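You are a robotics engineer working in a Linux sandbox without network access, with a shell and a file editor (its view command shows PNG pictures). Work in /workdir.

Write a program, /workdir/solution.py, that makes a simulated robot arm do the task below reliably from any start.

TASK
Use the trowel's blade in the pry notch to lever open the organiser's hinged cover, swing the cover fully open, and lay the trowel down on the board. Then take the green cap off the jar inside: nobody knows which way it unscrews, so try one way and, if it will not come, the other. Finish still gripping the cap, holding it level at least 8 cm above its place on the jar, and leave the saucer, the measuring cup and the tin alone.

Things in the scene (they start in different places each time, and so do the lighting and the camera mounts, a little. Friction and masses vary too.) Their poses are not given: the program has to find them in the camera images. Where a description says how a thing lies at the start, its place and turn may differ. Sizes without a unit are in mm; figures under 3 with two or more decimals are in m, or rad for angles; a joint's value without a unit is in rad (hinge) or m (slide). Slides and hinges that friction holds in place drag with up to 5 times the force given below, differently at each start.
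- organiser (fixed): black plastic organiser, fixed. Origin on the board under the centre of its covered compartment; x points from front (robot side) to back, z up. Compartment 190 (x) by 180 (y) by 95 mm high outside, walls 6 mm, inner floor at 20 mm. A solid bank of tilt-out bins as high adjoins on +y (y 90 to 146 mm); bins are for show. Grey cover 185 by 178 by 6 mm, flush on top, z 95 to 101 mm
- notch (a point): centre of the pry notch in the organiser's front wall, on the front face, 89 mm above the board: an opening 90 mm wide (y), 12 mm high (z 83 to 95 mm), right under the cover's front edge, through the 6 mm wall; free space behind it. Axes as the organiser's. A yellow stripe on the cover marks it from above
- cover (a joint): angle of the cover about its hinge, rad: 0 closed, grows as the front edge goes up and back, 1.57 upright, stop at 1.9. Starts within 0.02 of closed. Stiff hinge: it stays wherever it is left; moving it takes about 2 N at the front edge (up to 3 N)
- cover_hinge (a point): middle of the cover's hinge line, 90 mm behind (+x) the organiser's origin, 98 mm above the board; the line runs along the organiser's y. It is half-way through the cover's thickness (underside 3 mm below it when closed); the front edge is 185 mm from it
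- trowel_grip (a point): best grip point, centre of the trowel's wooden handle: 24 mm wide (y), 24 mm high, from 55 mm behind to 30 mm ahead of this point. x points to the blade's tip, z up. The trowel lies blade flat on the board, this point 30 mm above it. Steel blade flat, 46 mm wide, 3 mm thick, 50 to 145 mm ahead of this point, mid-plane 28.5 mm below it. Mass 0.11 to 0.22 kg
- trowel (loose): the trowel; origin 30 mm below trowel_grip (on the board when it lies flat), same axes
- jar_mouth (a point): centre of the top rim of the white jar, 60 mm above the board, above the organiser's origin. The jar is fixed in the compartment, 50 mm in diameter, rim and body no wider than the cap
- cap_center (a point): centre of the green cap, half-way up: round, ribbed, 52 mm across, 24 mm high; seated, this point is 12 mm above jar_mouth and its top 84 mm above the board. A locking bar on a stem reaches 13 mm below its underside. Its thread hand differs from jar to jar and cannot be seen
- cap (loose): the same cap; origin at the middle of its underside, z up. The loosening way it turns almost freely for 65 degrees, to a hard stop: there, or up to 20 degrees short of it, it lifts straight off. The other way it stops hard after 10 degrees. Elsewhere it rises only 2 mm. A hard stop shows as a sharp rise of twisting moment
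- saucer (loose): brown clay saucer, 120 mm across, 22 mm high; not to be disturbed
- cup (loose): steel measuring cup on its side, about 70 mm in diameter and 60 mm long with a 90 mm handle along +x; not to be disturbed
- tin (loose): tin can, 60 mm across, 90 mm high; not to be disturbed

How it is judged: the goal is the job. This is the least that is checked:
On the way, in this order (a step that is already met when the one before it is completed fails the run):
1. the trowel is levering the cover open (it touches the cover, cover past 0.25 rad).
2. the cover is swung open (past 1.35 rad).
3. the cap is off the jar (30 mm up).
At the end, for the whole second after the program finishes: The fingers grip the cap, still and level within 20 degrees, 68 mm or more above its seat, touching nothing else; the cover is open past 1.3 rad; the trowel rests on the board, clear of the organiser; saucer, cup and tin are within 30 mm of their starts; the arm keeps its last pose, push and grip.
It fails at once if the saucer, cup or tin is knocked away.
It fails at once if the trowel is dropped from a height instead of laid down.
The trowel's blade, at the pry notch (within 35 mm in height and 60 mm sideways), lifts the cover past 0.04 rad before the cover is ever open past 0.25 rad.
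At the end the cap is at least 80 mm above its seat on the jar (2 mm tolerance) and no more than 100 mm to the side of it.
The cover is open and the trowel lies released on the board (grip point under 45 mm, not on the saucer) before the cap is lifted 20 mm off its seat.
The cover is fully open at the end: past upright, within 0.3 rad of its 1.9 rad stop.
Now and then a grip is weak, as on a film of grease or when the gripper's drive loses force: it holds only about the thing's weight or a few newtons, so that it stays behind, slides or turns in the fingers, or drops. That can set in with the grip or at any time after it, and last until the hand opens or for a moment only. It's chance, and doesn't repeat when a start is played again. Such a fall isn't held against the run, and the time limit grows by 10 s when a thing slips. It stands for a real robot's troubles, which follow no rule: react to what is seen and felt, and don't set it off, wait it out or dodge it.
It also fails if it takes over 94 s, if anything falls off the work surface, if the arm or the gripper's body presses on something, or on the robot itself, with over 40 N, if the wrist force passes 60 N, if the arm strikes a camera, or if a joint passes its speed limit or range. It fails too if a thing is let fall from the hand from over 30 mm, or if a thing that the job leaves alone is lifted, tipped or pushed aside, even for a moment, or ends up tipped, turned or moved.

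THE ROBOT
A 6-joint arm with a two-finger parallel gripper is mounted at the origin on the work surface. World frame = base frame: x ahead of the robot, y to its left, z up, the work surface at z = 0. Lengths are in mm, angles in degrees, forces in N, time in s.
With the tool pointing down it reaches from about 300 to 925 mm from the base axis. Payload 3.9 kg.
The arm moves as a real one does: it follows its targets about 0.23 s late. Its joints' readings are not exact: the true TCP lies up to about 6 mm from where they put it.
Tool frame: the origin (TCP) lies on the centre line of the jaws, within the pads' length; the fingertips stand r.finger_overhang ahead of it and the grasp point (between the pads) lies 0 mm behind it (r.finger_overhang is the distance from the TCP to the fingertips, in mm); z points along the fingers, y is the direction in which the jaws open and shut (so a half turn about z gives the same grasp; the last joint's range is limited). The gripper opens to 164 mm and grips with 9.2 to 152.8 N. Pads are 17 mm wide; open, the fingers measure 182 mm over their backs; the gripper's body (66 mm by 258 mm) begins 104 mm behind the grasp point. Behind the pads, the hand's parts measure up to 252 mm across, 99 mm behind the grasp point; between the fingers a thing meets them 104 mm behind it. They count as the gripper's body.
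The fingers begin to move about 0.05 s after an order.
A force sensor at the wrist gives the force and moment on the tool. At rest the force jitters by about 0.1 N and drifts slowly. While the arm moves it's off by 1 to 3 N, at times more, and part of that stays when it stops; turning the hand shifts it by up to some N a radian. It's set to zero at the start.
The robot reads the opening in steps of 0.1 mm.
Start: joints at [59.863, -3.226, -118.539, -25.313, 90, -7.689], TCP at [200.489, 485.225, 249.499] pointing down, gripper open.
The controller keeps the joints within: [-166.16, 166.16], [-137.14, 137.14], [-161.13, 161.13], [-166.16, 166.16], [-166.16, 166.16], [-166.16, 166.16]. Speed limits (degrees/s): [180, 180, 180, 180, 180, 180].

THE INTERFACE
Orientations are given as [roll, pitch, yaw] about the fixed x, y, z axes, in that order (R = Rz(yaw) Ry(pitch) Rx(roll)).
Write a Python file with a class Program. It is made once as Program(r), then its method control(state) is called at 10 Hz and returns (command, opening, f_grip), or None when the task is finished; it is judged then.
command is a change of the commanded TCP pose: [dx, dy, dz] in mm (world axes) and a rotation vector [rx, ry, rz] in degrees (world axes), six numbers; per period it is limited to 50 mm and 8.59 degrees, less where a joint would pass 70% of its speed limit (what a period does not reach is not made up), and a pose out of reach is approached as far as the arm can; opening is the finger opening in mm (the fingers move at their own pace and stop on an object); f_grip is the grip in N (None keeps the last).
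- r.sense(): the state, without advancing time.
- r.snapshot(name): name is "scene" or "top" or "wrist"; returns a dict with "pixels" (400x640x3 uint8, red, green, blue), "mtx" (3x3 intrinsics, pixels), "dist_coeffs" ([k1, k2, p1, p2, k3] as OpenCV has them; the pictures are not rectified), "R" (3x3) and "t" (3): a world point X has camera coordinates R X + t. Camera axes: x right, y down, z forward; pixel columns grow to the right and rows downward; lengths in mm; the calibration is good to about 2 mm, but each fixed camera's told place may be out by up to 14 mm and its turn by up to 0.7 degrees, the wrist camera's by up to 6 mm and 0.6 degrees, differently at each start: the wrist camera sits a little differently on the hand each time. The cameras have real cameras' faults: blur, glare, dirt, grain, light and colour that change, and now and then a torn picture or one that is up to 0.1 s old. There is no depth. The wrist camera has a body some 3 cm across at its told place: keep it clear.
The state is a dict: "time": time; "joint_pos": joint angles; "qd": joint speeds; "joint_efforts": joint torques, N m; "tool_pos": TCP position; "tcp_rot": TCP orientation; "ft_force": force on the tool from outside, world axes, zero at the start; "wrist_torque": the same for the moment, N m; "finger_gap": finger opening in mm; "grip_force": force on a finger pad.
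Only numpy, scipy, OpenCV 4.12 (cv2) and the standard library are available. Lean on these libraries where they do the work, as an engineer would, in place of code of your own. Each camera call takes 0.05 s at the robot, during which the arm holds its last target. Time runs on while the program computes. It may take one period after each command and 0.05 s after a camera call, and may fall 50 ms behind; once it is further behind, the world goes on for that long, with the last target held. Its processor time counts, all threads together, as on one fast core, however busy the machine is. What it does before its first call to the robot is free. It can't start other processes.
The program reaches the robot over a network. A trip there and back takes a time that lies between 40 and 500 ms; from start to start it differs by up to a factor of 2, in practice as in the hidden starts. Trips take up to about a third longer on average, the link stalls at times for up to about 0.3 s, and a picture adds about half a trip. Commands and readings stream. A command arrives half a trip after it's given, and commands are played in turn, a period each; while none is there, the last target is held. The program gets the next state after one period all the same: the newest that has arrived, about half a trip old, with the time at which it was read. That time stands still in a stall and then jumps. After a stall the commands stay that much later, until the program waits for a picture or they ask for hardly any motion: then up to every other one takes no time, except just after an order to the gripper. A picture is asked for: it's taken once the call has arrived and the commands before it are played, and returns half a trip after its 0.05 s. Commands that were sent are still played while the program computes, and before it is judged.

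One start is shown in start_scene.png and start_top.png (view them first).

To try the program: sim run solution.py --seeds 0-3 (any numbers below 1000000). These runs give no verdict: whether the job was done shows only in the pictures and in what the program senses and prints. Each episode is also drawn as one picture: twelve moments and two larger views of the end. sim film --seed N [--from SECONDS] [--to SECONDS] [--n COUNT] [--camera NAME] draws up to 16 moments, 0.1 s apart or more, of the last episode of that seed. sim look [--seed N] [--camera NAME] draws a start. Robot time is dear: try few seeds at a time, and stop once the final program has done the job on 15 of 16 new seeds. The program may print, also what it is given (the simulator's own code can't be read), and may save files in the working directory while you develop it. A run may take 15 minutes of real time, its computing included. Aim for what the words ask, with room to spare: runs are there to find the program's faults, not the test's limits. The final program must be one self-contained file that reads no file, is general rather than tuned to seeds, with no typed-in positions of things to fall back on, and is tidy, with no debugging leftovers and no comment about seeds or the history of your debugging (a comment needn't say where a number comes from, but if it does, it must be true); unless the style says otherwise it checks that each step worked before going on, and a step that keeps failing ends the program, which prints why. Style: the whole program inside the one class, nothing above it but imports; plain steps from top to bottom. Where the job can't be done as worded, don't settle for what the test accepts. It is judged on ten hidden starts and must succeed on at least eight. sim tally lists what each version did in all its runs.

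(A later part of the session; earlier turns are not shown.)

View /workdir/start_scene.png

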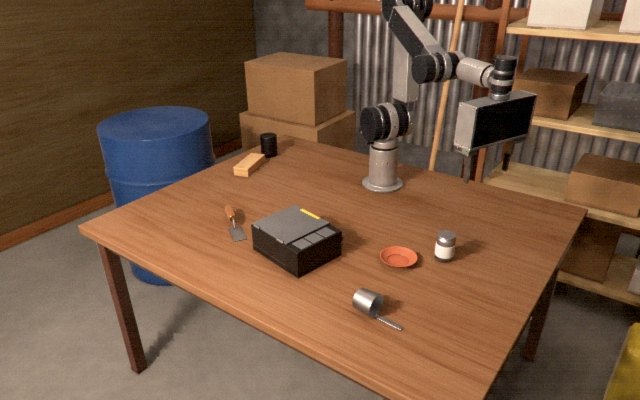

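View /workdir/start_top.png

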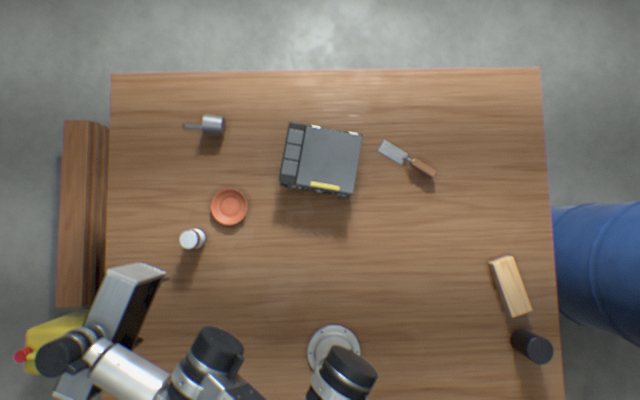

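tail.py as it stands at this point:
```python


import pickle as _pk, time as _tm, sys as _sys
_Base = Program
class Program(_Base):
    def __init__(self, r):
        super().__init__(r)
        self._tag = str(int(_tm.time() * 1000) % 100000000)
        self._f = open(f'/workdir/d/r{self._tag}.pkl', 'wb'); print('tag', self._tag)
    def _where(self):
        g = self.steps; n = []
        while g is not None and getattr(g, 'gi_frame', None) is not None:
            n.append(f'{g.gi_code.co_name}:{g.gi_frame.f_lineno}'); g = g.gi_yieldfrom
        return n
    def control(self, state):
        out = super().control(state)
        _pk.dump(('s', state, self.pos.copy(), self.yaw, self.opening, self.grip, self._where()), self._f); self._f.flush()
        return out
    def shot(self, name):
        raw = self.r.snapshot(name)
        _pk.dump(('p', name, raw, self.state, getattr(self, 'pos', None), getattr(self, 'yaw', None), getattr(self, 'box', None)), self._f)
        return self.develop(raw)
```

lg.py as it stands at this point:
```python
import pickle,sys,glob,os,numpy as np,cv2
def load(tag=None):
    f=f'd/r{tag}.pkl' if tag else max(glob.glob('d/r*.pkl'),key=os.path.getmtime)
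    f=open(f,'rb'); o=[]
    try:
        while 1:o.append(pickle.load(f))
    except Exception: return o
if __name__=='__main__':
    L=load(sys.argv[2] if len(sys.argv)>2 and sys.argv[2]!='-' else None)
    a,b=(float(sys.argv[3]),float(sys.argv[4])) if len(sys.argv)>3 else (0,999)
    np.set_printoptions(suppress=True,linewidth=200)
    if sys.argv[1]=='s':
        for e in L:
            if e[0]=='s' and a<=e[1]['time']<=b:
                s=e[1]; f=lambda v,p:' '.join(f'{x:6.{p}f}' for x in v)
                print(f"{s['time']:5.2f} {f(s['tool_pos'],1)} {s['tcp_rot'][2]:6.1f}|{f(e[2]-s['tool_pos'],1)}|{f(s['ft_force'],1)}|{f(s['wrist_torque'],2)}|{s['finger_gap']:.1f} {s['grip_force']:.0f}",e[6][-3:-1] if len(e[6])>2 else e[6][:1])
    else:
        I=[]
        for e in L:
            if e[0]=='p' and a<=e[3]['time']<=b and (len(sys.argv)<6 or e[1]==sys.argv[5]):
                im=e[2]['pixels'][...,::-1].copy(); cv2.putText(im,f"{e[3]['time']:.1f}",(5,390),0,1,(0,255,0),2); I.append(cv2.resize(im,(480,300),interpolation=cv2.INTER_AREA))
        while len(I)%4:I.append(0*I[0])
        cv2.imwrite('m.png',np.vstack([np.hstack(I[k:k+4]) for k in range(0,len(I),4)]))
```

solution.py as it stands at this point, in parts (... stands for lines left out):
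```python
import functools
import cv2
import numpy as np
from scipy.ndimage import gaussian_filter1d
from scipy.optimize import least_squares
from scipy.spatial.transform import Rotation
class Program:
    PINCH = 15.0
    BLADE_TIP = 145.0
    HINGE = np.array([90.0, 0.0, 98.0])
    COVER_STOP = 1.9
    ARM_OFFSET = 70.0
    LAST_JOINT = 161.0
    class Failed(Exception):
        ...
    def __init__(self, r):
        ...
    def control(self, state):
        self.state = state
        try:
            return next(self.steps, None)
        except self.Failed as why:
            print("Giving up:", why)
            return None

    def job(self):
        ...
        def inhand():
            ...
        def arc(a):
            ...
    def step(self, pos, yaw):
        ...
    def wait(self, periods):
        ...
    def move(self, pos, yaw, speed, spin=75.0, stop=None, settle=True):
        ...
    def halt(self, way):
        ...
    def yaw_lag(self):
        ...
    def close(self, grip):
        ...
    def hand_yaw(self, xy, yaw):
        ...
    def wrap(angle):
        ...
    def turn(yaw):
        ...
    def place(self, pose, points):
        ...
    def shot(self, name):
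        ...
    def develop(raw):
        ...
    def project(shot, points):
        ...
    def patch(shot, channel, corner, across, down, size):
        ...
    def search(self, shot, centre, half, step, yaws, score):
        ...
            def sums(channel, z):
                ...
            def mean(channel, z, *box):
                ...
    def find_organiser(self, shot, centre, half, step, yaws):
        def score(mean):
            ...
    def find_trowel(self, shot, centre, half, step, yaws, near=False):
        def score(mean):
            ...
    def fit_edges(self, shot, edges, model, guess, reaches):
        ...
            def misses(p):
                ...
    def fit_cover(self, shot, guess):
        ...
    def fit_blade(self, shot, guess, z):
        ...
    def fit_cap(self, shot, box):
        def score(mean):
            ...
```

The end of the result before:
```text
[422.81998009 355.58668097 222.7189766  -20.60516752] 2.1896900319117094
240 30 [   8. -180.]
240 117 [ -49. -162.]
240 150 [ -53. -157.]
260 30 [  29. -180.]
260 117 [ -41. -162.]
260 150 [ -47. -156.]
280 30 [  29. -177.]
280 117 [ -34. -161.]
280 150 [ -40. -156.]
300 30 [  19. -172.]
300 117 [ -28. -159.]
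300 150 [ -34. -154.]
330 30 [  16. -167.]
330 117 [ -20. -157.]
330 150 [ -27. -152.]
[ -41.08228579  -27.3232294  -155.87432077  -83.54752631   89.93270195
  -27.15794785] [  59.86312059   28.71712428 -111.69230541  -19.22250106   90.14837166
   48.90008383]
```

```bash
cd /workdir; python3 - <<'E'
from lg import *
from scipy.optimize import least_squares
S=[e[1] for e in load() if e[0]=='s']
q=np.radians([s['joint_pos'] for s in S]); p=np.array([s['tool_pos'] for s in S])
r=np.sqrt(p[:,0]**2+p[:,1]**2-70**2)
def fk(x,q2,q3): 
    a=q2+x[4]; b=q2-q3+x[5]
    return x[0]*np.sin(a)+x[1]*np.sin(b)+x[2], x[0]*np.cos(a)+x[1]*np.cos(b)+x[3]
f=least_squares(lambda x:np.r_[fk(x,q[:,1],q[:,2])[0]-r,fk(x,q[:,1],q[:,2])[1]-p[:,2]],[400,400,100,0,0,0]); print(f.x,np.abs(f.fun).max())
print(np.degrees(q[:,1]-q[:,2]+q[:,3])[::50])
for R in (240,260,280,300,330,360):
  for z in (30,117,150):
    g=least_squares(lambda a:np.array(fk(f.x,*a))-[np.sqrt(R*R-4900),z],[0,-2.4]); print(R,z,np.degrees(g.x).round())
i=np.argmin(q[:,2]);print(p[i],np.degrees(q[i]))
E
```

```text
[ 4.22770587e+02  3.55472332e+02  2.22627458e+02 -2.06175974e+01
  4.39369997e-04  2.84934775e-05] 2.145531593203998
[90.06192782 89.98506367 89.88778979 90.07499599 89.97634065 89.9503146
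 89.98119302 89.98594994 90.01136558 90.04155164]
240 30 [   8. -180.]
240 117 [ -49. -162.]
240 150 [ -53. -157.]
260 30 [  29. -180.]
260 117 [ -41. -162.]
260 150 [ -47. -156.]
280 30 [  29. -177.]
280 117 [ -34. -161.]
280 150 [ -40. -156.]
300 30 [  19. -172.]
300 117 [ -28. -159.]
300 150 [ -34. -154.]
330 30 [  16. -167.]
330 117 [ -20. -157.]
330 150 [ -27. -152.]
360 30 [  16. -162.]
360 117 [ -13. -154.]
360 150 [ -20. -150.]
[328.51650583  82.87230529 117.03463455] [   2.19409285  -17.59864173 -155.87432077  -48.28022097   90.00084983
   15.44729165]
```

```bash
cd /workdir; cp solution.py v0.py; cat > solution.py <<'E'
import functools

import cv2
import numpy as np
from scipy.ndimage import gaussian_filter1d
from scipy.optimize import least_squares
from scipy.spatial.transform import Rotation


class Program:
    """Pries the organiser open with the trowel, lays the trowel down and takes the cap off the jar.

    Each step is a generator that yields one command per period. The hand points straight down.
    A pose is (x, y, yaw) on the board. Units are mm, degrees and N; the cover's angle is in rad.
    """

    PINCH = 17.0                 # the pads hold the handle this far ahead of the grip point
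    PINCH_HEIGHT = 29.0
    BLADE_CENTRE = 97.5          # ahead of the grip point
    BLADE_HALF = 47.5
    NOTCH_HEIGHT = 89.0
    COVER_GOAL = 1.84            # a few mm short of the stop, which the stiff arm would hit hard
    COVER_OPEN = 1.72
    CAP_GRASP_HEIGHT = 75.0
    CAP_TURN = 55.0              # the middle of the range in which the cap lifts off
    CAP_LIFT = 110.0
    ARM_OFFSET = 70.0            # sideways offset of the hand from the first joint's direction
    LAST_JOINT = 162.0

    class Failed(Exception):
        """A step kept failing."""

    def __init__(self, r):
        self.r = r
        self.steps = self.job()

    def control(self, state):
        self.state = state
        try:
            return next(self.steps, None)
        except self.Failed as why:
            print("Giving up:", why)
            return None

    # ----------------------------------------------------------------- the job

    def job(self):
        self.home = np.array(self.state["tool_pos"], float)
        self.pos, self.yaw = self.home, float(self.state["tcp_rot"][2])
        self.opening, self.grip = 164.0, 40.0

        rough_organiser, rough_trowel = self.survey()
        yield from self.locate_organiser(rough_organiser)
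        yield from self.locate_trowel(rough_trowel)
        for _ in range(4):
            yield from self.pick_up_trowel()
            yield from self.lever_cover()
            yield from self.carry_trowel_aside()
            yield from self.lay_down_trowel()
            self.cover = self.measure_cover()
            if self.cover > self.COVER_OPEN:
                break
            print(f"The cover is only at {self.cover:.2f} rad: trying again")
        else:
            raise self.Failed("the cover does not open")
        yield from self.locate_cap()
        yield from self.take_cap_off()
        print("Done: the cover is open, the trowel is down and the cap is off")

    def survey(self):
        """Rough poses of the organiser and the trowel, from the top camera."""
        for _ in range(4):
            shot = self.shot("top")
            organiser, organiser_score = self.search_organiser(shot, (600, 0), 400, 4, range(-45, 46, 5))
            trowel, trowel_score = self.search_trowel_from_afar(shot)
            if min(organiser_score, trowel_score) > 0.1:
                return organiser, trowel
        raise self.Failed("the top camera does not show the organiser and the trowel")

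    def locate_organiser(self, rough):
        """Fits the cover in the wrist camera, and notes where the scene camera shows it."""
        for attempt in range(4):
            yield from self.travel(self.place(rough, (-85, 10 * attempt, 260)), rough[2])
            shot = self.shot("wrist")
            guess, _ = self.search_organiser(shot, rough[:2], 50, 2, rough[2] + np.arange(-8, 9, 2))
            self.organiser, quality = self.fit_cover(shot, guess)
            self.organiser_in_scene, score = self.search_organiser(self.shot("scene"), guess[:2], 70, 2,
                                                                   [self.organiser[2]])
            if quality > 0.7 and score > 0.05:
                self.cover = 0.0
                return
        raise self.Failed("the organiser's cover cannot be made out")

    def locate_trowel(self, rough):
        """Fits the blade in the wrist camera; if it is not about `rough`, asks the top camera."""
        self.opening = 110.0
        for _ in range(3):
            if rough is None:
                yield from self.travel((*self.pos[:2], 320), settle=False)
                yield from self.travel((*self.home[:2], 320), self.organiser[2], settle=False)
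                yield from self.wait(3)
                rough, _ = self.search_trowel_from_afar(self.shot("top"))
                yield from self.travel((*rough[:2], 320), settle=False)
            view = self.place(rough, (self.PINCH, 0, 180))
            for shift in (0, 15):
                yield from self.travel(view + (shift, shift, 0), self.hand_yaw(view, rough[2]))
                shot = self.shot("wrist")
                guess, score = self.search_trowel_from_near(shot, rough)
                blade, quality = self.fit_blade(shot, guess)
                if score > 0.1 and quality > 0.7:
                    self.trowel = np.array([*self.place(blade, (-self.BLADE_CENTRE, 0, 0))[:2], blade[2]])
                    return
            rough = None
        raise self.Failed("the trowel is not seen lying on the board")

    def pick_up_trowel(self):
        """Ends with the trowel a little above the board, held as it lay."""
        for _ in range(5):
            pinch = self.place(self.trowel, (self.PINCH, 0, self.PINCH_HEIGHT))
            yaw = self.hand_yaw(pinch, self.trowel[2])
            askew = self.wrap(self.trowel[2] - yaw)
            self.opening = 58.0
            yield from self.travel(pinch + (0, 0, 45), yaw, settle=abs(yaw - self.yaw) > 20)
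            if (yield from self.move(pinch, speed=60, limit=10)):
                yield from self.close(150.0 if abs(askew) < 3 else 40.0)
                if abs(askew) >= 3:
                    yield from self.turn_trowel(-askew - 10 * np.sign(askew))
                elif self.holding(24) and self.note_blade_in_hand():
                    yield from self.move(self.pos + (0, 0, 30), speed=100)
                    if self.trowel_is_firm():
                        return
                    print("The trowel slipped as it was lifted: gripping it anew")
                    yield from self.lay_down_trowel()
                    continue
            yield from self.let_go_of_trowel()
        raise self.Failed("no firm grip on the trowel")

    def turn_trowel(self, angle):
        """Turns the trowel on the board, about its blade, to where the last joint can follow it."""
        arm = np.array([self.BLADE_CENTRE - self.PINCH, 0, 0])
        pivot = self.pos + self.turn(self.yaw).apply(arm)
        goal = pivot - self.turn(self.yaw + angle).apply(arm) + (0, 0, 2)
        yield from self.move(goal, self.yaw + angle, speed=60, limit=15)

    def lever_cover(self):
        """Brings the blade under the cover's front edge and swings the cover, unless the trowel slips."""
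        start = max(self.cover - 0.15, -0.025)
        x, z = self.under_cover(start)
        yield from self.move(self.pos + (0, 0, 85), settle=False)
        arrived = yield from self.move(self.tip_at(-105, -140, 116), self.organiser[2], limit=12)
        if not (arrived and self.trowel_is_firm()):
            print("The trowel slipped on the way to the organiser")
            return
        if z < 105:
            z = max(z, self.NOTCH_HEIGHT)
            entered = yield from self.enter_notch(z)
        else:
            entered = yield from self.move(self.tip_at(-115, 0, z), limit=12, settle=False)
        if entered and (yield from self.move(self.tip_at(x, 0, z), speed=40 if z < 105 else 80, limit=10)):
            yield from self.swing_cover(start)

    def enter_notch(self, height):
        """Feels the blade's tip through the front wall, trying a little higher and lower if it is stopped."""
        for z in (height, height + 4, height - 4):
            if not ((yield from self.move(self.tip_at(-104, 0, z), speed=200, limit=12)) and self.holding(24)):
                return False
            if (yield from self.move(self.tip_at(-88, 0, z), speed=10, limit=5, settle=False)):
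                return True
            print("The blade missed the notch")
            yield from self.move(self.tip_at(-104, 0, z), speed=40)
        return False

    def swing_cover(self, start):
        """Leads the blade's tip round the hinge for as long as the cover's drag is felt."""
        hinge_axis = self.turn(self.organiser[2]).apply((0, 1, 0))
        force, moment = np.array(self.state["ft_force"]), np.array(self.state["wrist_torque"])
        angle, peak, slack = start, 0.0, 0
        while angle < self.COVER_GOAL:
            pace = np.interp(angle, (0.1, 0.3, 1.65, 1.8), (0.02, 0.055, 0.055, 0.015))
            angle = min(angle + pace, self.COVER_GOAL)
            x, z = self.under_cover(angle)
            yield from self.step(self.tip_at(x, 0, z), self.yaw)
            drag = (self.state["wrist_torque"] - moment) @ hinge_axis
            peak = max(peak, drag)
            slack = slack + 1 if angle > self.cover + 0.2 and drag < max(0.12, peak / 4) else 0
            if slack > 3 or not self.holding(24) or np.linalg.norm(self.state["ft_force"] - force) > 35:
                print("The swing is broken off: the cover does not follow the blade")
                return
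        yield from self.wait(4)

    def carry_trowel_aside(self):
        """Backs away from the cover and goes round to the side of the organiser that has no bins."""
        x, y, z = self.local(self.organiser, self.pos)
        if abs(y) < 100:
            x -= 50
            yield from self.move(self.place(self.organiser, (x, y, z + 10)), speed=120, settle=False)
            z = max(z + 10, 160 if x < -230 else 240)
            yield from self.move(self.place(self.organiser, (x, y, z)), settle=False)
        yield from self.move(self.place(self.organiser, (x, -240, z)), self.organiser[2], settle=False)
        yield from self.travel(self.place(self.organiser, (-10, -240, 150)))

    def lay_down_trowel(self):
        """Lowers the trowel on to the board, lets go, and checks that it lies there."""
        if self.state["finger_gap"] < 15:
            print("The trowel has fallen from the fingers")
            yield from self.locate_trowel(None if self.pos[2] > 100 else self.trowel_under_hand())
            return
        if self.trowel_is_firm():
            yield from self.move((*self.pos[:2], self.PINCH_HEIGHT + 8), speed=150, limit=10)
            yield from self.move((*self.pos[:2], self.PINCH_HEIGHT), speed=10, limit=4)
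        else:
            yield from self.unroll_trowel()
        yield from self.let_go_of_trowel()

    def unroll_trowel(self):
        """Lays down a trowel that hangs askew: with a light grip, the hand swings down about its tip."""
        self.grip = 15.0
        backward = self.turn(self.yaw).apply((-1, 0, 0))
        rest = self.state["ft_force"][2]
        for _ in range(50):
            height = self.pos[2]
            pressed = self.state["ft_force"][2] - rest > 6
            if height <= self.PINCH_HEIGHT + 1 or (pressed and height < 45):
                break
            back = 0.0 if height > 135 else height / 137
            down = 0.0 if pressed else np.sqrt(1 - back ** 2)
            stride = np.interp(height, (self.PINCH_HEIGHT + 3, 55), (1.5, 8))
            yield from self.step(self.pos + stride * (back * backward - (0, 0, down)), self.yaw)
        yield from self.wait(3)

    def let_go_of_trowel(self):
        rough = self.trowel_under_hand()
        yield from self.release(58.0)
        yield from self.travel((*self.pos[:2], 100), settle=False)
        yield from self.locate_trowel(rough)

    def locate_cap(self):
        """Sees the cap with the hand turned both ways, which cancels the wrist camera's offset."""
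        self.opening = 120.0
        rough = self.organiser[:2]
        for _ in range(3):
            seen, axes, qualities = [], [], []
            for side in (1, -1):
                yield from self.travel((*rough, 175), self.organiser[2] + side * self.CAP_TURN / 2)
                centre, quality = self.fit_cap(self.shot("wrist"), rough)
                seen.append(centre)
                axes.append(self.turn(self.yaw).as_matrix()[:2, :2])
                qualities.append(quality)
            offset = np.linalg.solve(axes[0] - axes[1], seen[0] - seen[1])
            self.cap = seen[0] - axes[0] @ offset
            if min(qualities) > 0.55 and np.linalg.norm(offset) < 18 and np.linalg.norm(self.cap - rough) < 22:
                return
        raise self.Failed("the cap is not seen on the jar")

    def take_cap_off(self):
        """Turns the cap one way and, if it will not come, the other; then lifts it."""
        way, untouched = 1, True
        for _ in range(7):
            self.opening = 78.0
            start = self.organiser[2] - way * self.CAP_TURN / 2
            yield from self.travel((*self.cap, max(self.CAP_GRASP_HEIGHT, min(self.pos[2], 110))), start, settle=False)
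            yield from self.travel((*self.cap, self.CAP_GRASP_HEIGHT), speed=60, limit=10)
            yield from self.close(15.0)
            if self.holding(52):
                stop = yield from self.twist_cap(way)
                wrong_way = untouched and stop is not None and stop < 25
                untouched = False
                if not wrong_way and (yield from self.lift_cap()):
                    return
                if stop is not None:
                    way = -way
                print("The cap does not come: gripping it anew")
            yield from self.release(78.0)
        raise self.Failed("the cap does not come off")

    def twist_cap(self, way):
        """Turns the cap, yielding to side forces. At a hard stop it backs off and returns the angle reached."""
        start = self.yaw
        force, moment = np.array(self.state["ft_force"]), self.state["wrist_torque"][2]
        for angle in [*np.arange(2, 15, 2), *np.linspace(18, self.CAP_TURN, 11), *[self.CAP_TURN] * 4]:
            push = self.state["ft_force"] - force
            give = 0.012 * (push - np.clip(push, -2, 2))
            yield from self.step(self.pos + give, start + way * angle)
            if abs(self.state["wrist_torque"][2] - moment) > 0.25:
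                reached = abs(self.wrap(self.state["tcp_rot"][2] - start))
                yield from self.step(self.pos, start + way * (reached - 7))
                yield from self.wait(6)
                return reached
        return None

    def lift_cap(self):
        """Lifts the cap clear. If it is locked or slips, the hand ends where it can let go."""
        seat = self.pos
        seated = self.green_in_hand()
        if (yield from self.move(seat + (0, 0, 18), speed=25, limit=8, settle=False)):
            self.grip = 40.0
            yield from self.travel(seat + (0, 0, self.CAP_LIFT), speed=120)
            if self.holding(52) and any(0.75 < self.green_in_hand() / seated < 1.25 for _ in range(3)):
                return True
            if self.state["finger_gap"] < 40:
                self.opening = 78.0
                yield from self.locate_cap()
                return False
            self.grip = 15.0
            yield from self.move(seat + (0, 0, 35), speed=100, limit=8)
        yield from self.move(seat, speed=12, limit=15 if self.pos[2] < seat[2] + 18 else 5)
        return False

    # ----------------------------------------------------------- what is held

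    def holding(self, width):
        return abs(self.state["finger_gap"] - width) < 3 and self.state["grip_force"] > 0.6 * self.grip

    def trowel_under_hand(self):
        return np.array([*self.place((*self.pos[:2], self.yaw), (-self.PINCH, 0, 0))[:2], self.yaw])

    def note_blade_in_hand(self):
        """Measures the blade from the hand while it still lies on the board, where its height is known."""
        hand = (*self.pos[:2], self.yaw)
        guess = (*self.place(hand, (self.BLADE_CENTRE - self.PINCH, 0, 0))[:2], self.yaw)
        for _ in range(3):
            self.grasp_shot = self.shot("wrist")
            self.grasp_blade, quality = self.fit_blade(self.grasp_shot, guess, (14, 4, 3))
            if quality > 0.7:
                ahead = self.local(hand, (*self.grasp_blade[:2], 0))[0] + self.BLADE_HALF
                self.tip = np.array([ahead, 0, 1.5 - self.state["tool_pos"][2]])
                return True
        return False

    def trowel_is_firm(self):
        """True if the grip is full and the wrist camera shows the blade where it was when gripped."""
        for _ in range(3 if self.holding(24) else 0):
            shot = dict(self.shot("wrist"), R=self.grasp_shot["R"], t=self.grasp_shot["t"])
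            blade, quality = self.fit_blade(shot, self.grasp_blade)
            ahead = self.local(self.grasp_blade, (*blade[:2], 0))[0]
            longer = (blade[3] - self.grasp_blade[3]) * self.BLADE_HALF
            if quality > 0.6 and abs(ahead + longer) < 1.8 and abs(ahead) < 1.8:
                return True
        return False

    def green_in_hand(self):
        """How much of the space between the fingers the cap fills in the wrist picture."""
        axes = self.turn(self.yaw).as_matrix().T
        corner = self.state["tool_pos"] - 5 * axes[0] - 35 * axes[1]
        green = self.patch(self.shot("wrist"), "green", corner, axes[0], axes[1], (45, 70))
        return max(np.mean(green > max(0.08, np.percentile(green, 90) / 2)), 0.01)

    def measure_cover(self):
        """The cover's angle: the one that puts its yellow stripe where the scene camera shows it."""
        angles = np.arange(0, 1.93, 0.02)
        for _ in range(4):
            shot = self.shot("scene")

            def grey(radius, y0, y1):
                a, y = np.meshgrid(angles, np.linspace(y0, y1, 12), indexing="ij")
                points = np.dstack([90 - radius * np.cos(a) + 3 * np.sin(a), y, 98 + radius * np.sin(a) + 3 * np.cos(a)])
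                pixels = self.project(shot, self.place(self.organiser_in_scene, points.reshape(-1, 3)))
                pixels = pixels.reshape(*a.shape, 2).astype(np.float32)
                return cv2.remap(shot["grey"], pixels, None, cv2.INTER_LINEAR).mean(axis=1)

            scores = np.max([np.min([grey(r, 48, 70), grey(r, -70, -48), grey(r - 25, -40, 40)], axis=0)
                             - np.maximum(grey(r, 5, 42), grey(r, -42, -5)) for r in (174, 178, 182)], axis=0)
            if scores.max() > 0.05:
                return angles[scores.argmax()]
        raise self.Failed("the scene camera does not show the cover's stripe")

    # ------------------------------------------------------------------ motion

    def step(self, pos, yaw):
        command = [*(pos - self.pos), 0.0, 0.0, yaw - self.yaw]
        self.pos, self.yaw = np.array(pos, float), yaw
        yield command, self.opening, self.grip

    def wait(self, periods):
        for _ in range(periods):
            yield from self.step(self.pos, self.yaw)

    def move(self, pos, yaw=None, speed=320, limit=25, settle=True):
        """Moves in a line. If the force changes by `limit`, it recoils and returns False."""
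        start, goal = np.array([*self.pos, self.yaw]), np.array([*pos, self.yaw if yaw is None else yaw])
        way = goal - start
        length = np.linalg.norm(way[:3])
        periods = max(1, int(np.ceil(10 * max(length / speed, abs(way[3]) / 75))))
        pace = np.convolve(np.ones(periods), np.ones(3 if periods > 2 and speed > 100 else 1))
        shares = [*(np.cumsum(pace) / pace.sum()), *[None] * (20 if settle else 0)]
        force = np.array(self.state["ft_force"])
        for share in shares:
            if share is None and np.linalg.norm(self.state["tool_pos"] - self.pos) < 1.5 \
                    and abs(self.wrap(self.state["tcp_rot"][2] - self.yaw)) < 0.4:
                break
            point = goal if share is None else start + share * way
            read_at = self.state["time"]
            yield from self.step(point[:3], point[3])
            while speed < 50 and self.state["time"] == read_at:
                yield from self.wait(1)
            change = self.state["ft_force"] - force
            if np.linalg.norm(change) > limit and np.linalg.norm(self.state["ft_force"]) > np.linalg.norm(force):
                recoil = self.state["tool_pos"] - 2 * way[:3] / max(length, 1)
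                while np.linalg.norm(recoil - self.pos) > 0.1:
                    rest = recoil - self.pos
                    yield from self.step(self.pos + rest * min(1, 40 / np.linalg.norm(rest)), self.yaw)
                yield from self.wait(4)
                return False
        return True

    def travel(self, pos, yaw=None, **options):
        """A move that should meet nothing."""
        if not (yield from self.move(pos, yaw, **options)):
            raise self.Failed("the hand ran into something")

    def close(self, grip):
        self.opening, self.grip = 0.0, grip
        for _ in range(15):
            yield from self.wait(1)
            if self.state["grip_force"] > 0.8 * grip:
                break
        yield from self.wait(2)

    def release(self, opening):
        self.opening = opening
        for _ in range(15):
            yield from self.wait(1)
            if self.state["finger_gap"] > opening - 8:
                break

    def hand_yaw(self, pos, yaw):
        """The hand's yaw nearest to `yaw`, counted so that the last joint stays in range."""
        first_joint = np.degrees(np.arctan2(pos[1], pos[0]) - np.arcsin(self.ARM_OFFSET / np.hypot(*pos[:2])))
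        return first_joint + np.clip(self.wrap(yaw - first_joint), -self.LAST_JOINT, self.LAST_JOINT)

    # ---------------------------------------------------------------- geometry

    @staticmethod
    def wrap(angle):
        return (angle + 180.0) % 360.0 - 180.0

    @staticmethod
    def turn(yaw):
        return Rotation.from_euler("z", yaw, degrees=True)

    def place(self, pose, points):
        """From a pose's frame to the world."""
        return self.turn(pose[2]).apply(points) + (pose[0], pose[1], 0.0)

    def local(self, pose, points):
        """From the world to a pose's frame."""
        return self.turn(-pose[2]).apply(np.subtract(points, (pose[0], pose[1], 0.0)))

    def tip_at(self, x, y, z):
        """The TCP position that puts the blade's tip at this point of the organiser's frame."""
        return self.place(self.organiser, (x, y, z) - self.tip)

    @staticmethod
    def under_cover(angle):
        """Where the blade's tip (x, z in the organiser's frame) bears on the cover's underside."""
        radius = np.interp(angle, (0.2, 1.0), (162, 150))
        return (90 - radius * np.cos(angle) - 3 * np.sin(angle),
                96.5 + radius * np.sin(angle) - 3 * np.cos(angle))

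    # ------------------------------------------------------------------ vision

    def shot(self, name):
        return self.develop(self.r.snapshot(name))

    @staticmethod
    def develop(raw):
        """The calibration, and colour ratios that hardly depend on the light.

        "grey" is high on steel and grey plastic and low on wood and on the yellow stripe.
        """
        shot = {key: np.array(raw[key], float) for key in ("mtx", "dist_coeffs", "R", "t")}
        smooth = cv2.GaussianBlur(raw["pixels"].astype(np.float32), (0, 0), 0.8)
        red, green, blue = cv2.split(np.log(smooth + 15))
        shot.update(grey=blue - (red + green) / 2, light=(red + green + blue) / 3,
                    green=green - (red + blue) / 2, red=red - green)
        return shot

    @staticmethod
    def project(shot, points):
        seen = np.reshape(points, (-1, 3)) @ shot["R"].T + shot["t"]
        return cv2.projectPoints(seen, np.zeros(3), np.zeros(3), shot["mtx"], shot["dist_coeffs"])[0][:, 0]

    @staticmethod
    def patch(shot, channel, corner, across, down, size):
        """A channel as it looks on a flat grid in the world: one cell is `across` by `down`."""
        to_camera = shot["R"] @ np.column_stack([across, down, corner])
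        to_camera[:, 2] += shot["t"]
        maps = cv2.initUndistortRectifyMap(shot["mtx"], shot["dist_coeffs"], np.linalg.inv(to_camera),
                                           np.eye(3), size, cv2.CV_32FC1)
        return cv2.remap(shot[channel], *maps, cv2.INTER_LINEAR, borderMode=cv2.BORDER_REPLICATE)

    def search(self, shot, centre, half, step, yaws, score):
        """The best pose within reach on a grid about `centre`, and its score.

        `score` rates all places at once with mean(channel, z, x0, x1, y0, y1), the channel's
        mean over a level rectangle in the thing's own frame.
        """
        n, pad = int(2 * half / step) + 1, int(180 / step)
        rows, columns = np.ogrid[:n, :n]
        best, best_score = None, -np.inf
        for yaw in yaws:
            frame, axes = (*centre, yaw), self.turn(yaw).as_matrix().T * step

            @functools.cache
            def sums(channel, z):
                first = -half - (pad - 0.5) * step
                corner = self.place(frame, (first, first, z))
                grid = self.patch(shot, channel, corner, axes[0], axes[1], (n + 2 * pad, n + 2 * pad))
                return cv2.integral(grid, sdepth=cv2.CV_32F)

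            def mean(channel, z, *rectangle):
                x0, x1, y0, y1 = (pad + round(side / step) for side in rectangle)
                band = sums(channel, z)[y1:y1 + n] - sums(channel, z)[y0:y0 + n]
                return (band[:, x1:x1 + n] - band[:, x0:x0 + n]) / ((x1 - x0) * (y1 - y0))

            base = self.local(frame, (0, 0, 0))
            radius = np.hypot(columns * step - half - base[0], rows * step - half - base[1])
            _, value, _, cell = cv2.minMaxLoc(score(mean), np.uint8((radius > 300) & (radius < 900)))
            if value > best_score:
                xy = self.place(frame, (*(np.array(cell) * step - half), 0))[:2]
                best, best_score = np.array([*xy, yaw]), value
        return best, best_score

    def search_organiser(self, shot, centre, half, step, yaws):
        """A grey cover with a stripe at its front edge and wood beside it."""
        def score(mean):
            grey = functools.partial(mean, "grey", 101)
            cover = [grey(-92, -80, 48, 84), grey(-92, -80, -84, -48), grey(-76, -60, -44, 44), grey(-60, 84, -84, 84)]
            least = functools.reduce(np.minimum, cover)
            stripe, beside = least - grey(-94, -82, -44, 44), least - grey(-88, 88, -148, -124)
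            return np.minimum(stripe, 2 * beside) + sum(cover) / 4 - least

        return self.search(shot, centre, half, step, yaws, score)

    @staticmethod
    def blade_contrast(mean):
        grey = functools.partial(mean, "grey", 3)
        around = [grey(-44, 44, 24, 36), grey(-44, 44, -36, -24), grey(48, 60, -20, 20), grey(-64, -52, -20, 20)]
        blade = np.minimum(grey(-44, 0, -20, 20), grey(0, 44, -20, 20))
        return blade - (functools.reduce(np.maximum, around) + sum(around) / 4) / 2

    def search_trowel_from_afar(self, shot):
        """The trowel's pose: a steel blade with a handle redder than the board behind it."""
        def score(mean):
            red = functools.partial(mean, "red", 36, -148, -72)
            handle = red(-8, 8) - np.maximum(red(16, 28), red(-28, -16))
            blade = self.blade_contrast(mean)
            return blade + np.minimum(2 * handle, blade)

        blade, value = self.search(shot, (550, 0), 620, 4, range(0, 360, 10), score)
        return np.array([*self.place(blade, (-self.BLADE_CENTRE, 0, 0))[:2], blade[2]]), value

    def search_trowel_from_near(self, shot, rough):
        """The blade's pose: steel with the shank at its root."""
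        def score(mean):
            shank = mean("grey", 12, -58, -50, -4, 4) - mean("grey", 12, 50, 58, -4, 4)
            blade = self.blade_contrast(mean)
            return blade + np.minimum(shank, blade) / 2

        centre = self.place(rough, (self.BLADE_CENTRE, 0, 0))[:2]
        return self.search(shot, centre, 70, 2, rough[2] + np.arange(0, 360, 6), score)

    def fit_edges(self, shot, edges, model, guess, reaches):
        """Fits model(parameters, points) to the picture's edges, looking `reaches` mm aside in turn.

        An edge is (channel, from, to), with the channel higher on its left. Returns the
        parameters and the share of the outline that was found where they put it.
        """
        channels, ends = [], []
        for channel, a, b in edges:
            cuts = np.linspace(a, b, 1 + max(1, round(np.linalg.norm(np.subtract(a, b)) / 12)))
            channels += [channel] * (len(cuts) - 1)
            ends += zip(cuts, cuts[1:])
        ends = np.reshape(ends, (-1, 3))
        parameters = np.array(guess, float)
        for reach in reaches:
            offsets = np.arange(-reach, reach + 0.1, 0.25)
            found, drops = [], []
            for channel, (a, b) in zip(channels, model(parameters, ends).reshape(-1, 2, 3)):
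                out = np.array([b[1] - a[1], a[0] - b[0], 0]) / np.hypot(*(b - a)[:2])
                strip = self.patch(shot, channel, a - reach * out, out / 4, (b - a) / 11, (len(offsets), 12))
                slope = 4 * gaussian_filter1d(strip.mean(axis=0), 3, order=1, mode="nearest")
                found.append((a + b) / 2 + offsets[slope.argmin()] * out)
                drops.append(-slope.min())
            found = self.project(shot, found)

            def misses(trial):
                a, b = self.project(shot, model(trial, ends)).reshape(-1, 2, 2).transpose(1, 0, 2)
                along, off = b - a, found - a
                return (along[:, 0] * off[:, 1] - along[:, 1] * off[:, 0]) / np.hypot(*along.T)

            fit = least_squares(misses, parameters, loss="cauchy", x_scale="jac", max_nfev=20, ftol=1e-3)
            parameters = fit.x
        return parameters, np.mean((np.abs(fit.fun) < 1.5) & (np.array(drops) > 0.015))

    def fit_cover(self, shot, guess):
        """The organiser's pose, from the cover's outline and stripe; the cover's height is left free."""
        edges = [("light", (80, 89, 0), (-85, 89, 0)), ("light", (90, -40, 0), (90, 40, 0)),
                 ("grey", (-85, -89, 0), (80, -89, 0)), ("grey", (-81, 42, 0), (-81, -42, 0)),
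                 ("grey", (-93, 45, 0), (-83, 45, 0)), ("grey", (-83, -45, 0), (-93, -45, 0))]
        fit, quality = self.fit_edges(shot, edges, lambda p, points: self.place(p, points + (0, 0, p[3])),
                                      (*guess, 101), (9, 4, 3))
        return fit[:3], quality * (abs(fit[3] - 101) < 20)

    def fit_blade(self, shot, guess, reaches=(8, 4, 3)):
        """The pose of the blade's centre, followed by its apparent scale in length and in width."""
        x = self.BLADE_HALF
        edges = [("grey", (-42, -23, 3), (42, -23, 3)), ("grey", (x, -20, 3), (x, 20, 3)),
                 ("grey", (42, 23, 3), (-42, 23, 3)), ("grey", (-x, 21, 3), (-x, 9, 3)),
                 ("grey", (-x, -9, 3), (-x, -21, 3))]
        fit, quality = self.fit_edges(shot, edges, lambda p, points: self.place(p, points * (p[3], p[4], 1)),
                                      (*guess[:3], 1, 1), reaches)
        return fit, quality * (abs(fit[3] - 1) < 0.07 and abs(fit[4] - 1) < 0.12)

    def fit_cap(self, shot, rough):
        """The cap's centre, from the half of its top rim that faces away from the camera."""
        def score(mean):
            return mean("green", 84, -20, 20, -20, 20) - mean("green", 84, -40, 40, -40, 40)

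        guess, _ = self.search(shot, rough, 40, 2, [self.yaw], score)
        rim = [(26 * np.cos(a), 26 * np.sin(a), 84) for a in np.radians(np.arange(75, 286, 15))]
        edges = [("green", a, b) for a, b in zip(rim, rim[1:])]
        fit, quality = self.fit_edges(shot, edges, lambda p, points: self.place((*p[:2], self.yaw), points * (p[2], p[2], 1)),
                                      (*guess[:2], 1), (7, 3))
        return fit[:2], quality * (abs(fit[2] - 1) < 0.12)
E
cat > tail.py <<'E'


import pickle as _pk, time as _tm
np.set_printoptions(precision=2, suppress=True, linewidth=200)
_Base = Program
class Program(_Base):
    def __init__(self, r):
        super().__init__(r)
        self._tag = str(int(_tm.time() * 1000000) % 100000000)
        self._f = open(f'/workdir/d/r{self._tag}.pkl', 'wb'); print('tag', self._tag); self._last = None
    def _where(self):
        g = self.steps; n = []
        while g is not None and getattr(g, 'gi_frame', None) is not None:
            n.append(f'{g.gi_code.co_name}'); g = g.gi_yieldfrom
        return n
    def _p(self, *a): print(f"{self.state['time']:5.1f}", *a)
    def control(self, state):
        out = super().control(state)
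        _pk.dump(('s', state, self.pos.copy(), self.yaw, self.opening, self.grip, self._where()), self._f); self._f.flush()
        return out
    def shot(self, name):
        raw = self.r.snapshot(name)
        _pk.dump(('p', name, raw, self.state, self.pos, self.yaw, {k: getattr(self, k, None) for k in ('organiser', 'organiser_in_scene', 'trowel', 'cap')}), self._f)
        return self.develop(raw)
def _wrap(n):
    def f(self, *a, **k):
        o = getattr(_Base, n)(self, *a, **k)
        self._p(n, *[np.round(x, 2) for x in (o if isinstance(o, tuple) else (o,))]); return o
    setattr(Program, n, f)
for _n in 'search_organiser search_trowel_from_afar fit_cover fit_blade fit_cap measure_cover green_in_hand trowel_is_firm'.split(): _wrap(_n)
E
sed -i "s/e\[6\]\[-3:-1\] if len(e\[6\])>2 else e\[6\]\[:1\]/'>'.join(x[:9] for x in e[6][1:] if x not in('step','wait'))/" lg.py
python3 - <<'E'
from lg import *
from solution import Program
L=load('13445460'); P=Program(None); S=[e for e in L if e[0]=='p' and e[1]=='scene']
box=S[0][6]
P.organiser_in_scene,sc=P.search_organiser(P.develop(S[0][2]),box[:2],70,2,[box[2]]); print(box,P.organiser_in_scene,sc)
for e in S:
    P.shot=lambda n:P.develop(e[2]); print(e[3]['time'],P.measure_cover())
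W=[e for e in L if e[0]=='p' and e[1]=='wrist']
for tag,idx in (('13445460',(3,4,9)),('13384085',(3,4))):
    W=[e for e in load(tag) if e[0]=='p' and e[1]=='wrist']
    e=W[2]; P.pos,P.yaw,P.state=e[4],e[5],e[3]; P.shot=lambda n:P.develop(e[2]); print(P.note_blade_in_hand(),P.grasp_blade,P.tip)
    for i in idx:
        s=dict(P.develop(W[i][2]),R=P.grasp_shot['R'],t=P.grasp_shot['t']); b,q=P.fit_blade(s,P.grasp_blade)
        print(W[i][3]['time'],P.local(P.grasp_blade,(*b[:2],0)),(b[3]-P.grasp_blade[3])*47.5,q)
W=[e for e in L if e[0]=='p' and e[1]=='wrist']
for e in W[-2:]:
    P.pos,P.yaw,P.state=e[4],e[5],e[3];print(P.green_in_hand())
for e in W[-5:-3]:
    P.pos,P.yaw,P.state=e[4],e[5],e[3];print(P.fit_cap(P.develop(e[2]),box[:2]))
E
```

```text
[555.31766181  29.01831154 -13.25587958 106.7101243 ] [536.07516566  17.11342423 -13.25587958] 0.441378653049469
2.5833 0.0
12.125 0.0
17.975 0.32
21.6 1.8800000000000001
25.4167 1.92
True [ 490.06095076 -404.61633681  -87.71604407    0.99299303    1.04818742] [130.81300747   0.         -27.97096687]
9.45 [1.19508892 0.18272379 0.        ] 1.1494788067445783 1.0
12.125 [ 1.042072  -0.1404691  0.       ] 1.3741622053737395 1.0
28.725 [ 1.00539085 -0.16034741  0.        ] 1.5866813868564977 1.0
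True [ 490.53764513 -405.83726429  -87.7849111     1.01625583    1.05208936] [130.50403971   0.         -27.97177345]
9.2333 [-2.68672718 -0.36462492  0.        ] -0.8774343066917228 1.0
12.25 [-1.11075255 -0.41739949  0.        ] 1.2534106944033552 0.8421052631578947
0.3434920634920635
0.3307936507936508
(array([556.21819071,  24.9593762 ]), np.float64(1.0))
(array([557.75820002,  29.28663852]), np.float64(1.0))
```

```bash
cd /workdir; python3 - <<'E'
from lg import *
np.set_printoptions(linewidth=220,precision=2,suppress=True)
from solution import Program
P=Program(None)
for tag,idx in (('13445460',(2,3,4,9)),('13384085',(2,3,4))):
    W=[e for e in load(tag) if e[0]=='p' and e[1]=='wrist']
    for i in idx:
        s=P.develop(W[i][2]); print(tag,i)
        for c in ('grey','light'):
            print(' ',c,np.diff(s[c][20:42,275:315].mean(1))*100)
        print('  root',np.diff(s['grey'][168:186,[268,270,272,274,276,278,280,312,314,316,318,320]].mean(1))*100)
E
```

```text
13445460 2
  grey [0.25 1.05 1.71 2.64 4.58 5.92 5.07 3.54 2.38 1.59 0.99 0.55 0.28 0.13 0.06 0.03 0.04 0.05 0.03 0.02 0.02]
  light [-1.03 -0.81 -1.76 -2.32  1.67  7.92  7.87  3.74  1.19  0.49  0.31  0.24  0.18  0.14  0.12  0.06  0.01  0.02  0.02  0.09  0.08]
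  root [-0.3  -0.71 -1.25 -2.05 -3.49 -5.37 -6.02 -4.95 -3.64 -2.61 -1.4  -0.4  -0.02  0.03  0.18  0.1  -0.1 ]
13445460 3
  grey [ 0.76  1.43  2.34  3.37  4.48  5.3   5.02  3.96  2.91  1.96  1.19  0.67  0.33  0.14  0.07  0.03  0.01 -0.    0.01  0.02  0.02]
  light [0.22 0.31 0.45 0.62 1.64 3.9  4.79 2.91 1.23 0.55 0.28 0.25 0.2  0.17 0.14 0.09 0.05 0.01 0.05 0.16 0.13]
  root [-0.32 -0.78 -1.5  -2.35 -3.3  -4.31 -4.64 -4.01 -3.07 -2.09 -1.21 -0.58 -0.21 -0.    0.07  0.05  0.05]
13445460 4
  grey [-2.89 -1.57  0.4   2.47  4.21  3.95  2.47  1.27  0.81  0.66  0.43  0.22  0.1   0.01 -0.01 -0.03 -0.03  0.01  0.02  0.02  0.01]
  light [ 0.08  5.87 10.38 14.35 21.06 19.02  7.46  1.16 -0.09 -0.09 -0.06 -0.09 -0.05 -0.04 -0.06 -0.07 -0.05 -0.    0.02  0.05  0.05]
  root [-0.32 -0.63 -1.05 -1.58 -2.48 -3.79 -4.55 -4.05 -3.03 -2.03 -1.32 -0.75 -0.35 -0.13  0.11  0.18 -0.09]
13445460 9
  grey [ 0.53  1.11  1.91  2.8   3.81  4.28  3.44  2.07  1.25  0.81  0.49  0.27  0.12  0.06  0.03 -0.   -0.01 -0.   -0.    0.   -0.  ]
  light [-0.65 -0.39  0.1   1.19  3.93  5.76  3.52  1.21  0.47  0.29  0.16  0.06  0.01 -0.01 -0.01 -0.01 -0.   -0.   -0.    0.01  0.01]
  root [-0.21 -0.33 -0.48 -0.68 -1.16 -2.2  -3.27 -2.97 -2.03 -1.8  -1.47 -0.93 -0.75 -0.67 -0.58 -0.56 -0.49]
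13384085 2
  grey [-0.31 -0.33 -0.09  0.64  1.81  3.05  4.35  5.4   5.16  3.85  2.55  1.7   1.13  0.64  0.31  0.15  0.07  0.04  0.03  0.03  0.02]
  light [-0.72 -1.2  -1.58 -1.35 -0.48  0.32  2.08  5.56  6.55  3.62  1.27  0.45  0.21  0.13  0.07  0.04  0.02  0.    0.03  0.1   0.1 ]
  root [-0.11 -0.19 -0.35 -0.7  -1.3  -2.09 -3.34 -4.98 -5.66 -4.92 -3.67 -2.54 -1.52 -0.68 -0.19 -0.08  0.  ]
13384085 3
  grey [ 0.01 -0.01 -0.03 -0.07 -0.01  0.06 -0.04 -0.01  0.15  0.32  0.65  1.15  1.94  2.96  4.04  4.84  5.03  4.47  3.43  2.42  1.56]
  light [-0.03 -0.13 -0.21 -0.28 -0.07  0.12 -0.02 -0.06  0.14  0.15  0.13  0.11  0.27  0.57  1.17  2.13  3.29  3.52  2.32  1.26  0.75]
  root [-0.03 -0.05 -0.03 -0.05 -0.22 -0.55 -1.09 -1.81 -2.73 -3.67 -4.36 -4.38 -3.76 -2.78 -1.82 -1.01 -0.41]
13384085 4
  grey [ 0.06  0.02 -0.05 -0.09 -0.04 -0.01  0.03  0.05  0.08  0.05 -0.09 -0.3  -0.52 -0.65 -0.43  0.07  0.24  0.1   0.07  0.1   0.12]
  light [ 0.45  0.34 -0.05  0.04  0.17  0.27  0.3   0.67  0.6  -0.37 -2.   -3.04 -2.26  0.11  7.07 17.94 17.45  6.24  0.51  0.45  0.69]
  root [-0.05 -0.04 -0.07 -0.14 -0.24 -0.46 -0.85 -1.37 -2.21 -3.62 -5.68 -7.   -5.95 -4.47 -2.92 -1.09 -0.17]
```

```bash
cd /workdir; python3 - <<'E'
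from lg import *
np.set_printoptions(linewidth=220,precision=2,suppress=True)
import solution
from solution import Program
P=Program(None)
ls=solution.least_squares
def f(*a,**k):
    r=ls(*a,**k); print(r.x,r.nfev,r.status,r.fun); return r
solution.least_squares=f
W=[e for e in load('13445460') if e[0]=='p' and e[1]=='wrist']
e=W[2]; P.pos,P.yaw,P.state=e[4],e[5],e[3]; P.shot=lambda n:P.develop(e[2]); print(P.note_blade_in_hand(),P.grasp_blade,P.tip)
s=dict(P.develop(W[3][2]),R=P.grasp_shot['R'],t=P.grasp_shot['t']); b,q=P.fit_blade(s,P.grasp_blade)
for bb in (b,P.grasp_blade): print(P.project(s,P.place(bb,np.array([(47.5,0,3),(-47.5,0,3)])*(bb[3],1,1))))
E
```

```text
[ 490.77 -401.77  -87.49    0.93    1.  ] 14 2 [ 2.54  2.57  2.59  2.98  3.01  3.03  3.06 13.1  13.1  13.51 -0.    0.38  0.38  0.74  0.74  0.37  0.72  0.39  0.39]
[ 490.05 -403.43  -87.76    0.97    1.05] 15 2 [ 0.02 -0.06 -0.13  0.16  0.08  0.   -0.07  0.1   0.   -0.1  -0.25  0.05 -0.03  0.27  0.19 -0.26  0.03  0.1  -0.1 ]
[ 490.06 -404.62  -87.72    0.99    1.05] 10 2 [-0.09 -0.08 -0.06 -0.05  0.34 -0.02 -0.01 -0.02  0.    0.02  0.01  0.02  0.04  0.05  0.06 -0.29  0.09  0.16 -0.16]
True [ 490.06 -404.62  -87.72    0.99    1.05] [130.81   0.   -27.97]
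[ 490.3  -405.8   -87.93    1.02    1.03] 12 2 [-0.67 -0.01 -0.07  0.23  0.17  0.1   0.04  0.08  0.   -0.08  0.59  0.14 -0.3  -0.36 -0.05 -0.12  0.18  0.26 -0.26]
[ 490.27 -405.7   -87.99    1.02    1.04] 4 2 [-0.48 -0.13 -0.16  0.2   0.18  0.16  0.14  0.16  0.13 -0.31  0.73  0.33 -0.45 -0.46 -0.11 -0.13  0.22  0.2  -0.2 ]
[ 490.29 -405.8   -87.96    1.02    1.04] 3 2 [-0.69  0.05  0.06  0.07  0.08  0.09  0.1   0.27 -0.13 -0.12  0.76  0.01 -0.36 -0.35  0.03  0.04  0.05  0.17 -0.17]
[[294.6   25.62]
 [295.07 174.24]]
[[294.58  29.46]
 [295.64 174.31]]
```

```bash
cd /workdir; python3 - <<'E'
s=open('solution.py').read()
s=s.replace("""fit = least_squares(misses, parameters, loss="cauchy", x_scale="jac", max_nfev=20, ftol=1e-3)""","""fit = least_squares(misses, parameters, loss="soft_l1", f_scale=0.5, x_scale="jac", max_nfev=40, ftol=1e-5)""")
s=s.replace("(14, 4, 3))","(14, 5, 4))").replace("reaches=(8, 4, 3)","reaches=(8, 4)").replace("(9, 4, 3))","(9, 4))").replace("(7, 3))","(7, 4))")
open('solution.py','w').write(s)
E
cat > t2.py <<'E'
from lg import *
import time
from solution import Program
P=Program(None)
for tag,idx in (('13445460',(3,4,9)),('13384085',(3,4))):
    W=[e for e in load(tag) if e[0]=='p' and e[1]=='wrist']
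    e=W[2]; P.pos,P.yaw,P.state=e[4],e[5],e[3]; P.shot=lambda n:P.develop(e[2]); t=time.time();print(P.note_blade_in_hand(),P.grasp_blade,P.tip,time.time()-t)
    for i in idx:
        s=dict(P.develop(W[i][2]),R=P.grasp_shot['R'],t=P.grasp_shot['t']); b,q=P.fit_blade(s,P.grasp_blade)
        print(W[i][3]['time'],P.local(P.grasp_blade,(*b[:2],0)),(b[3]-P.grasp_blade[3])*47.5,q)
E
python3 t2.py
```

```text
True [ 490.08758694 -405.78423656  -87.7848697     1.01804716    1.04881285] [131.98095459   0.         -27.97096687] 0.03380894660949707
9.45 [0.04416765 0.22370891 0.        ] -0.06561614957259598 1.0
12.125 [ 0.06682023 -0.0646477   0.        ] 0.33313196822073565 1.0
28.725 [-0.08362595 -0.14068518  0.        ] 0.30751602829623914 1.0
True [ 490.54181375 -405.96426467  -87.72088402    1.01850721    1.05065135] [130.63110538   0.         -27.97177345] 0.029186248779296875
9.2333 [-3.49837922 -0.34140459  0.        ] -1.6276958130967745 1.0
12.25 [-4.19455904 -0.38953936  0.        ] -1.9489557597240608 0.8421052631578947
```

```bash
cd /workdir; sed -i 's/abs(ahead + longer) < 1.8 and abs(ahead) < 1.8/abs(ahead + longer) < 1.5 and abs(ahead) < 1.5/' solution.py; cat solution.py tail.py > dev.py; sim run dev.py --seeds 1-3; sim run dev.py --seeds 15
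```

```text
seed 1: stopped at 9.10 s: the program stopped with an error, or used up its computing time (9.1 s, 0.2 s of it while the program computed)
  peaks (forces smoothed over 0.04 s; joint_speed as a share of its limit): {'wrist_N': 3.06, 'joint_speed': 0.54}
  printed:
    Traceback (most recent call last):
      File "/workdir/dev.py", line 643, in control
        out = super().control(state)
      File "/workdir/dev.py", line 40, in control
        return next(self.steps, None)
      File "/workdir/dev.py", line 56, in job
        yield from self.pick_up_trowel()
      File "/workdir/dev.py", line 130, in pick_up_trowel
        if self.trowel_is_firm():
           ~~~~~~~~~~~~~~~~~~~^^
      File "/workdir/dev.py", line 653, in f
        self._p(n, *[np.round(x, 2) for x in (o if isinstance(o, tuple) else (o,))]); return o
                     ~~~~~~~~^^^^^^
    numpy._core._exceptions._UFuncOutputCastingError: Cannot cast ufunc 'multiply' output from dtype('float64') to dtype('bool') with casting rule 'same_kind'
    tag 56484989
      0.0 search_organiser [556.8  145.79  15.  ] 0.52
      0.0 search_trowel_from_afar [ 407.78 -381.13  110.  ] 0.32
      2.6 search_organiser [562.94 136.94  13.  ] 0.59
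      2.6 fit_cover [562.77 137.2   13.43] 0.8
      2.6 search_organiser [593.05 140.02  13.43] 0.42
      5.3 fit_blade [ 387.73 -316.55  467.07    1.03    1.02] 1.0
      8.1 fit_blade [ 385.36 -315.98  105.84    1.02    1.02] 1.0
      8.9 fit_blade [ 385.26 -315.98  106.03    1.02    1.02] 1.0
seed 2: stopped at 9.02 s: the program stopped with an error, or used up its computing time (9.02 s, 0.25 s of it while the program computed)
  peaks (forces smoothed over 0.04 s; joint_speed as a share of its limit): {'wrist_N': 3.08, 'joint_speed': 0.44}
  printed:
    Traceback (most recent call last):
      File "/workdir/dev.py", line 643, in control
        out = super().control(state)
      File "/workdir/dev.py", line 40, in control
        return next(self.steps, None)
      File "/workdir/dev.py", line 56, in job
        yield from self.pick_up_trowel()
      File "/workdir/dev.py", line 130, in pick_up_trowel
        if self.trowel_is_firm():
           ~~~~~~~~~~~~~~~~~~~^^
      File "/workdir/dev.py", line 653, in f
        self._p(n, *[np.round(x, 2) for x in (o if isinstance(o, tuple) else (o,))]); return o
                     ~~~~~~~~^^^^^^
    numpy._core._exceptions._UFuncOutputCastingError: Cannot cast ufunc 'multiply' output from dtype('float64') to dtype('bool') with casting rule 'same_kind'
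    tag 56679919
      0.0 search_organiser [608.81 -42.17 -10.  ] 0.5
      0.0 search_trowel_from_afar [ 478.24 -321.3    40.  ] 0.32
      3.0 search_organiser [597.17 -47.51 -14.  ] 0.44
      3.0 fit_cover [594.14 -43.75 -11.37] 0.8
      3.0 search_organiser [601.51 -25.95 -11.37] 0.44
      5.1 fit_blade [ 545.48 -263.05   40.9     1.02    1.02] 1.0
      8.0 fit_blade [ 544.99 -263.43   41.9     1.01    1.02] 1.0
      8.8 fit_blade [ 544.96 -263.34   41.88    1.01    1.02] 1.0
seed 3: stopped at 8.45 s: the program stopped with an error, or used up its computing time (8.45 s, 0.19 s of it while the program computed)
  peaks (forces smoothed over 0.04 s; joint_speed as a share of its limit): {'wrist_N': 2.6, 'joint_speed': 0.55}
  printed:
    Traceback (most recent call last):
      File "/workdir/dev.py", line 643, in control
        out = super().control(state)
      File "/workdir/dev.py", line 40, in control
        return next(self.steps, None)
      File "/workdir/dev.py", line 56, in job
        yield from self.pick_up_trowel()
      File "/workdir/dev.py", line 130, in pick_up_trowel
        if self.trowel_is_firm():
           ~~~~~~~~~~~~~~~~~~~^^
      File "/workdir/dev.py", line 653, in f
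        self._p(n, *[np.round(x, 2) for x in (o if isinstance(o, tuple) else (o,))]); return o
                     ~~~~~~~~^^^^^^
    numpy._core._exceptions._UFuncOutputCastingError: Cannot cast ufunc 'multiply' output from dtype('float64') to dtype('bool') with casting rule 'same_kind'
    tag 56685207
      0.0 search_organiser [540. -28.   0.] 0.51
      0.0 search_trowel_from_afar [ 463.27 -331.85   70.  ] 0.26
      2.9 search_organiser [540.6   -7.91   4.  ] 0.56
      2.9 fit_cover [541.34  -9.42   2.74] 0.82
      2.9 search_organiser [544.98 -15.71   2.74] 0.39
      4.9 fit_blade [ 498.92 -228.47   73.37    1.02    1.05] 1.0
      7.4 fit_blade [ 498.74 -228.44   73.41    1.02    1.05] 1.0
      8.3 fit_blade [ 498.72 -228.58   73.2     1.03    1.05] 1.0
seed 1 drawn, picture: /workdir/pics/film_6_1.png
seed 2 drawn, picture: /workdir/pics/film_6_2.png
seed 3 drawn, picture: /workdir/pics/film_6_3.png
3 run
seed 15: stopped at 15.36 s: the program stopped with an error, or used up its computing time (15.36 s, 0.19 s of it while the program computed)
  peaks (forces smoothed over 0.04 s; joint_speed as a share of its limit): {'wrist_N': 3.34, 'joint_speed': 0.34}
  printed:
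    Traceback (most recent call last):
      File "/workdir/dev.py", line 643, in control
        out = super().control(state)
      File "/workdir/dev.py", line 40, in control
        return next(self.steps, None)
      File "/workdir/dev.py", line 56, in job
        yield from self.pick_up_trowel()
      File "/workdir/dev.py", line 130, in pick_up_trowel
        if self.trowel_is_firm():
           ~~~~~~~~~~~~~~~~~~~^^
      File "/workdir/dev.py", line 653, in f
        self._p(n, *[np.round(x, 2) for x in (o if isinstance(o, tuple) else (o,))]); return o
                     ~~~~~~~~^^^^^^
    numpy._core._exceptions._UFuncOutputCastingError: Cannot cast ufunc 'multiply' output from dtype('float64') to dtype('bool') with casting rule 'same_kind'
    tag 66945320
      0.0 search_organiser [562.2   59.82 -15.  ] 0.54
      0.0 search_trowel_from_afar [ 571.18 -326.31  150.  ] 0.31
      2.6 search_organiser [562.95  71.97 -13.  ] 0.5
      2.6 fit_cover [564.38  71.7  -12.69] 0.95
      2.6 search_organiser [574.27  85.82 -12.69] 0.43
      6.1 fit_blade [ 488.64 -288.38  152.52    1.03    1.04] 1.0
     11.8 fit_blade [ 484.61 -288.94  169.35    1.03    1.04] 1.0
     14.3 fit_blade [ 480.29 -290.38 -192.99    1.04    1.05] 1.0
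     15.2 fit_blade [ 480.47 -290.21 -192.79    1.04    1.05] 1.0
seed 15 drawn, picture: /workdir/pics/film_7_15.png
1 run
```

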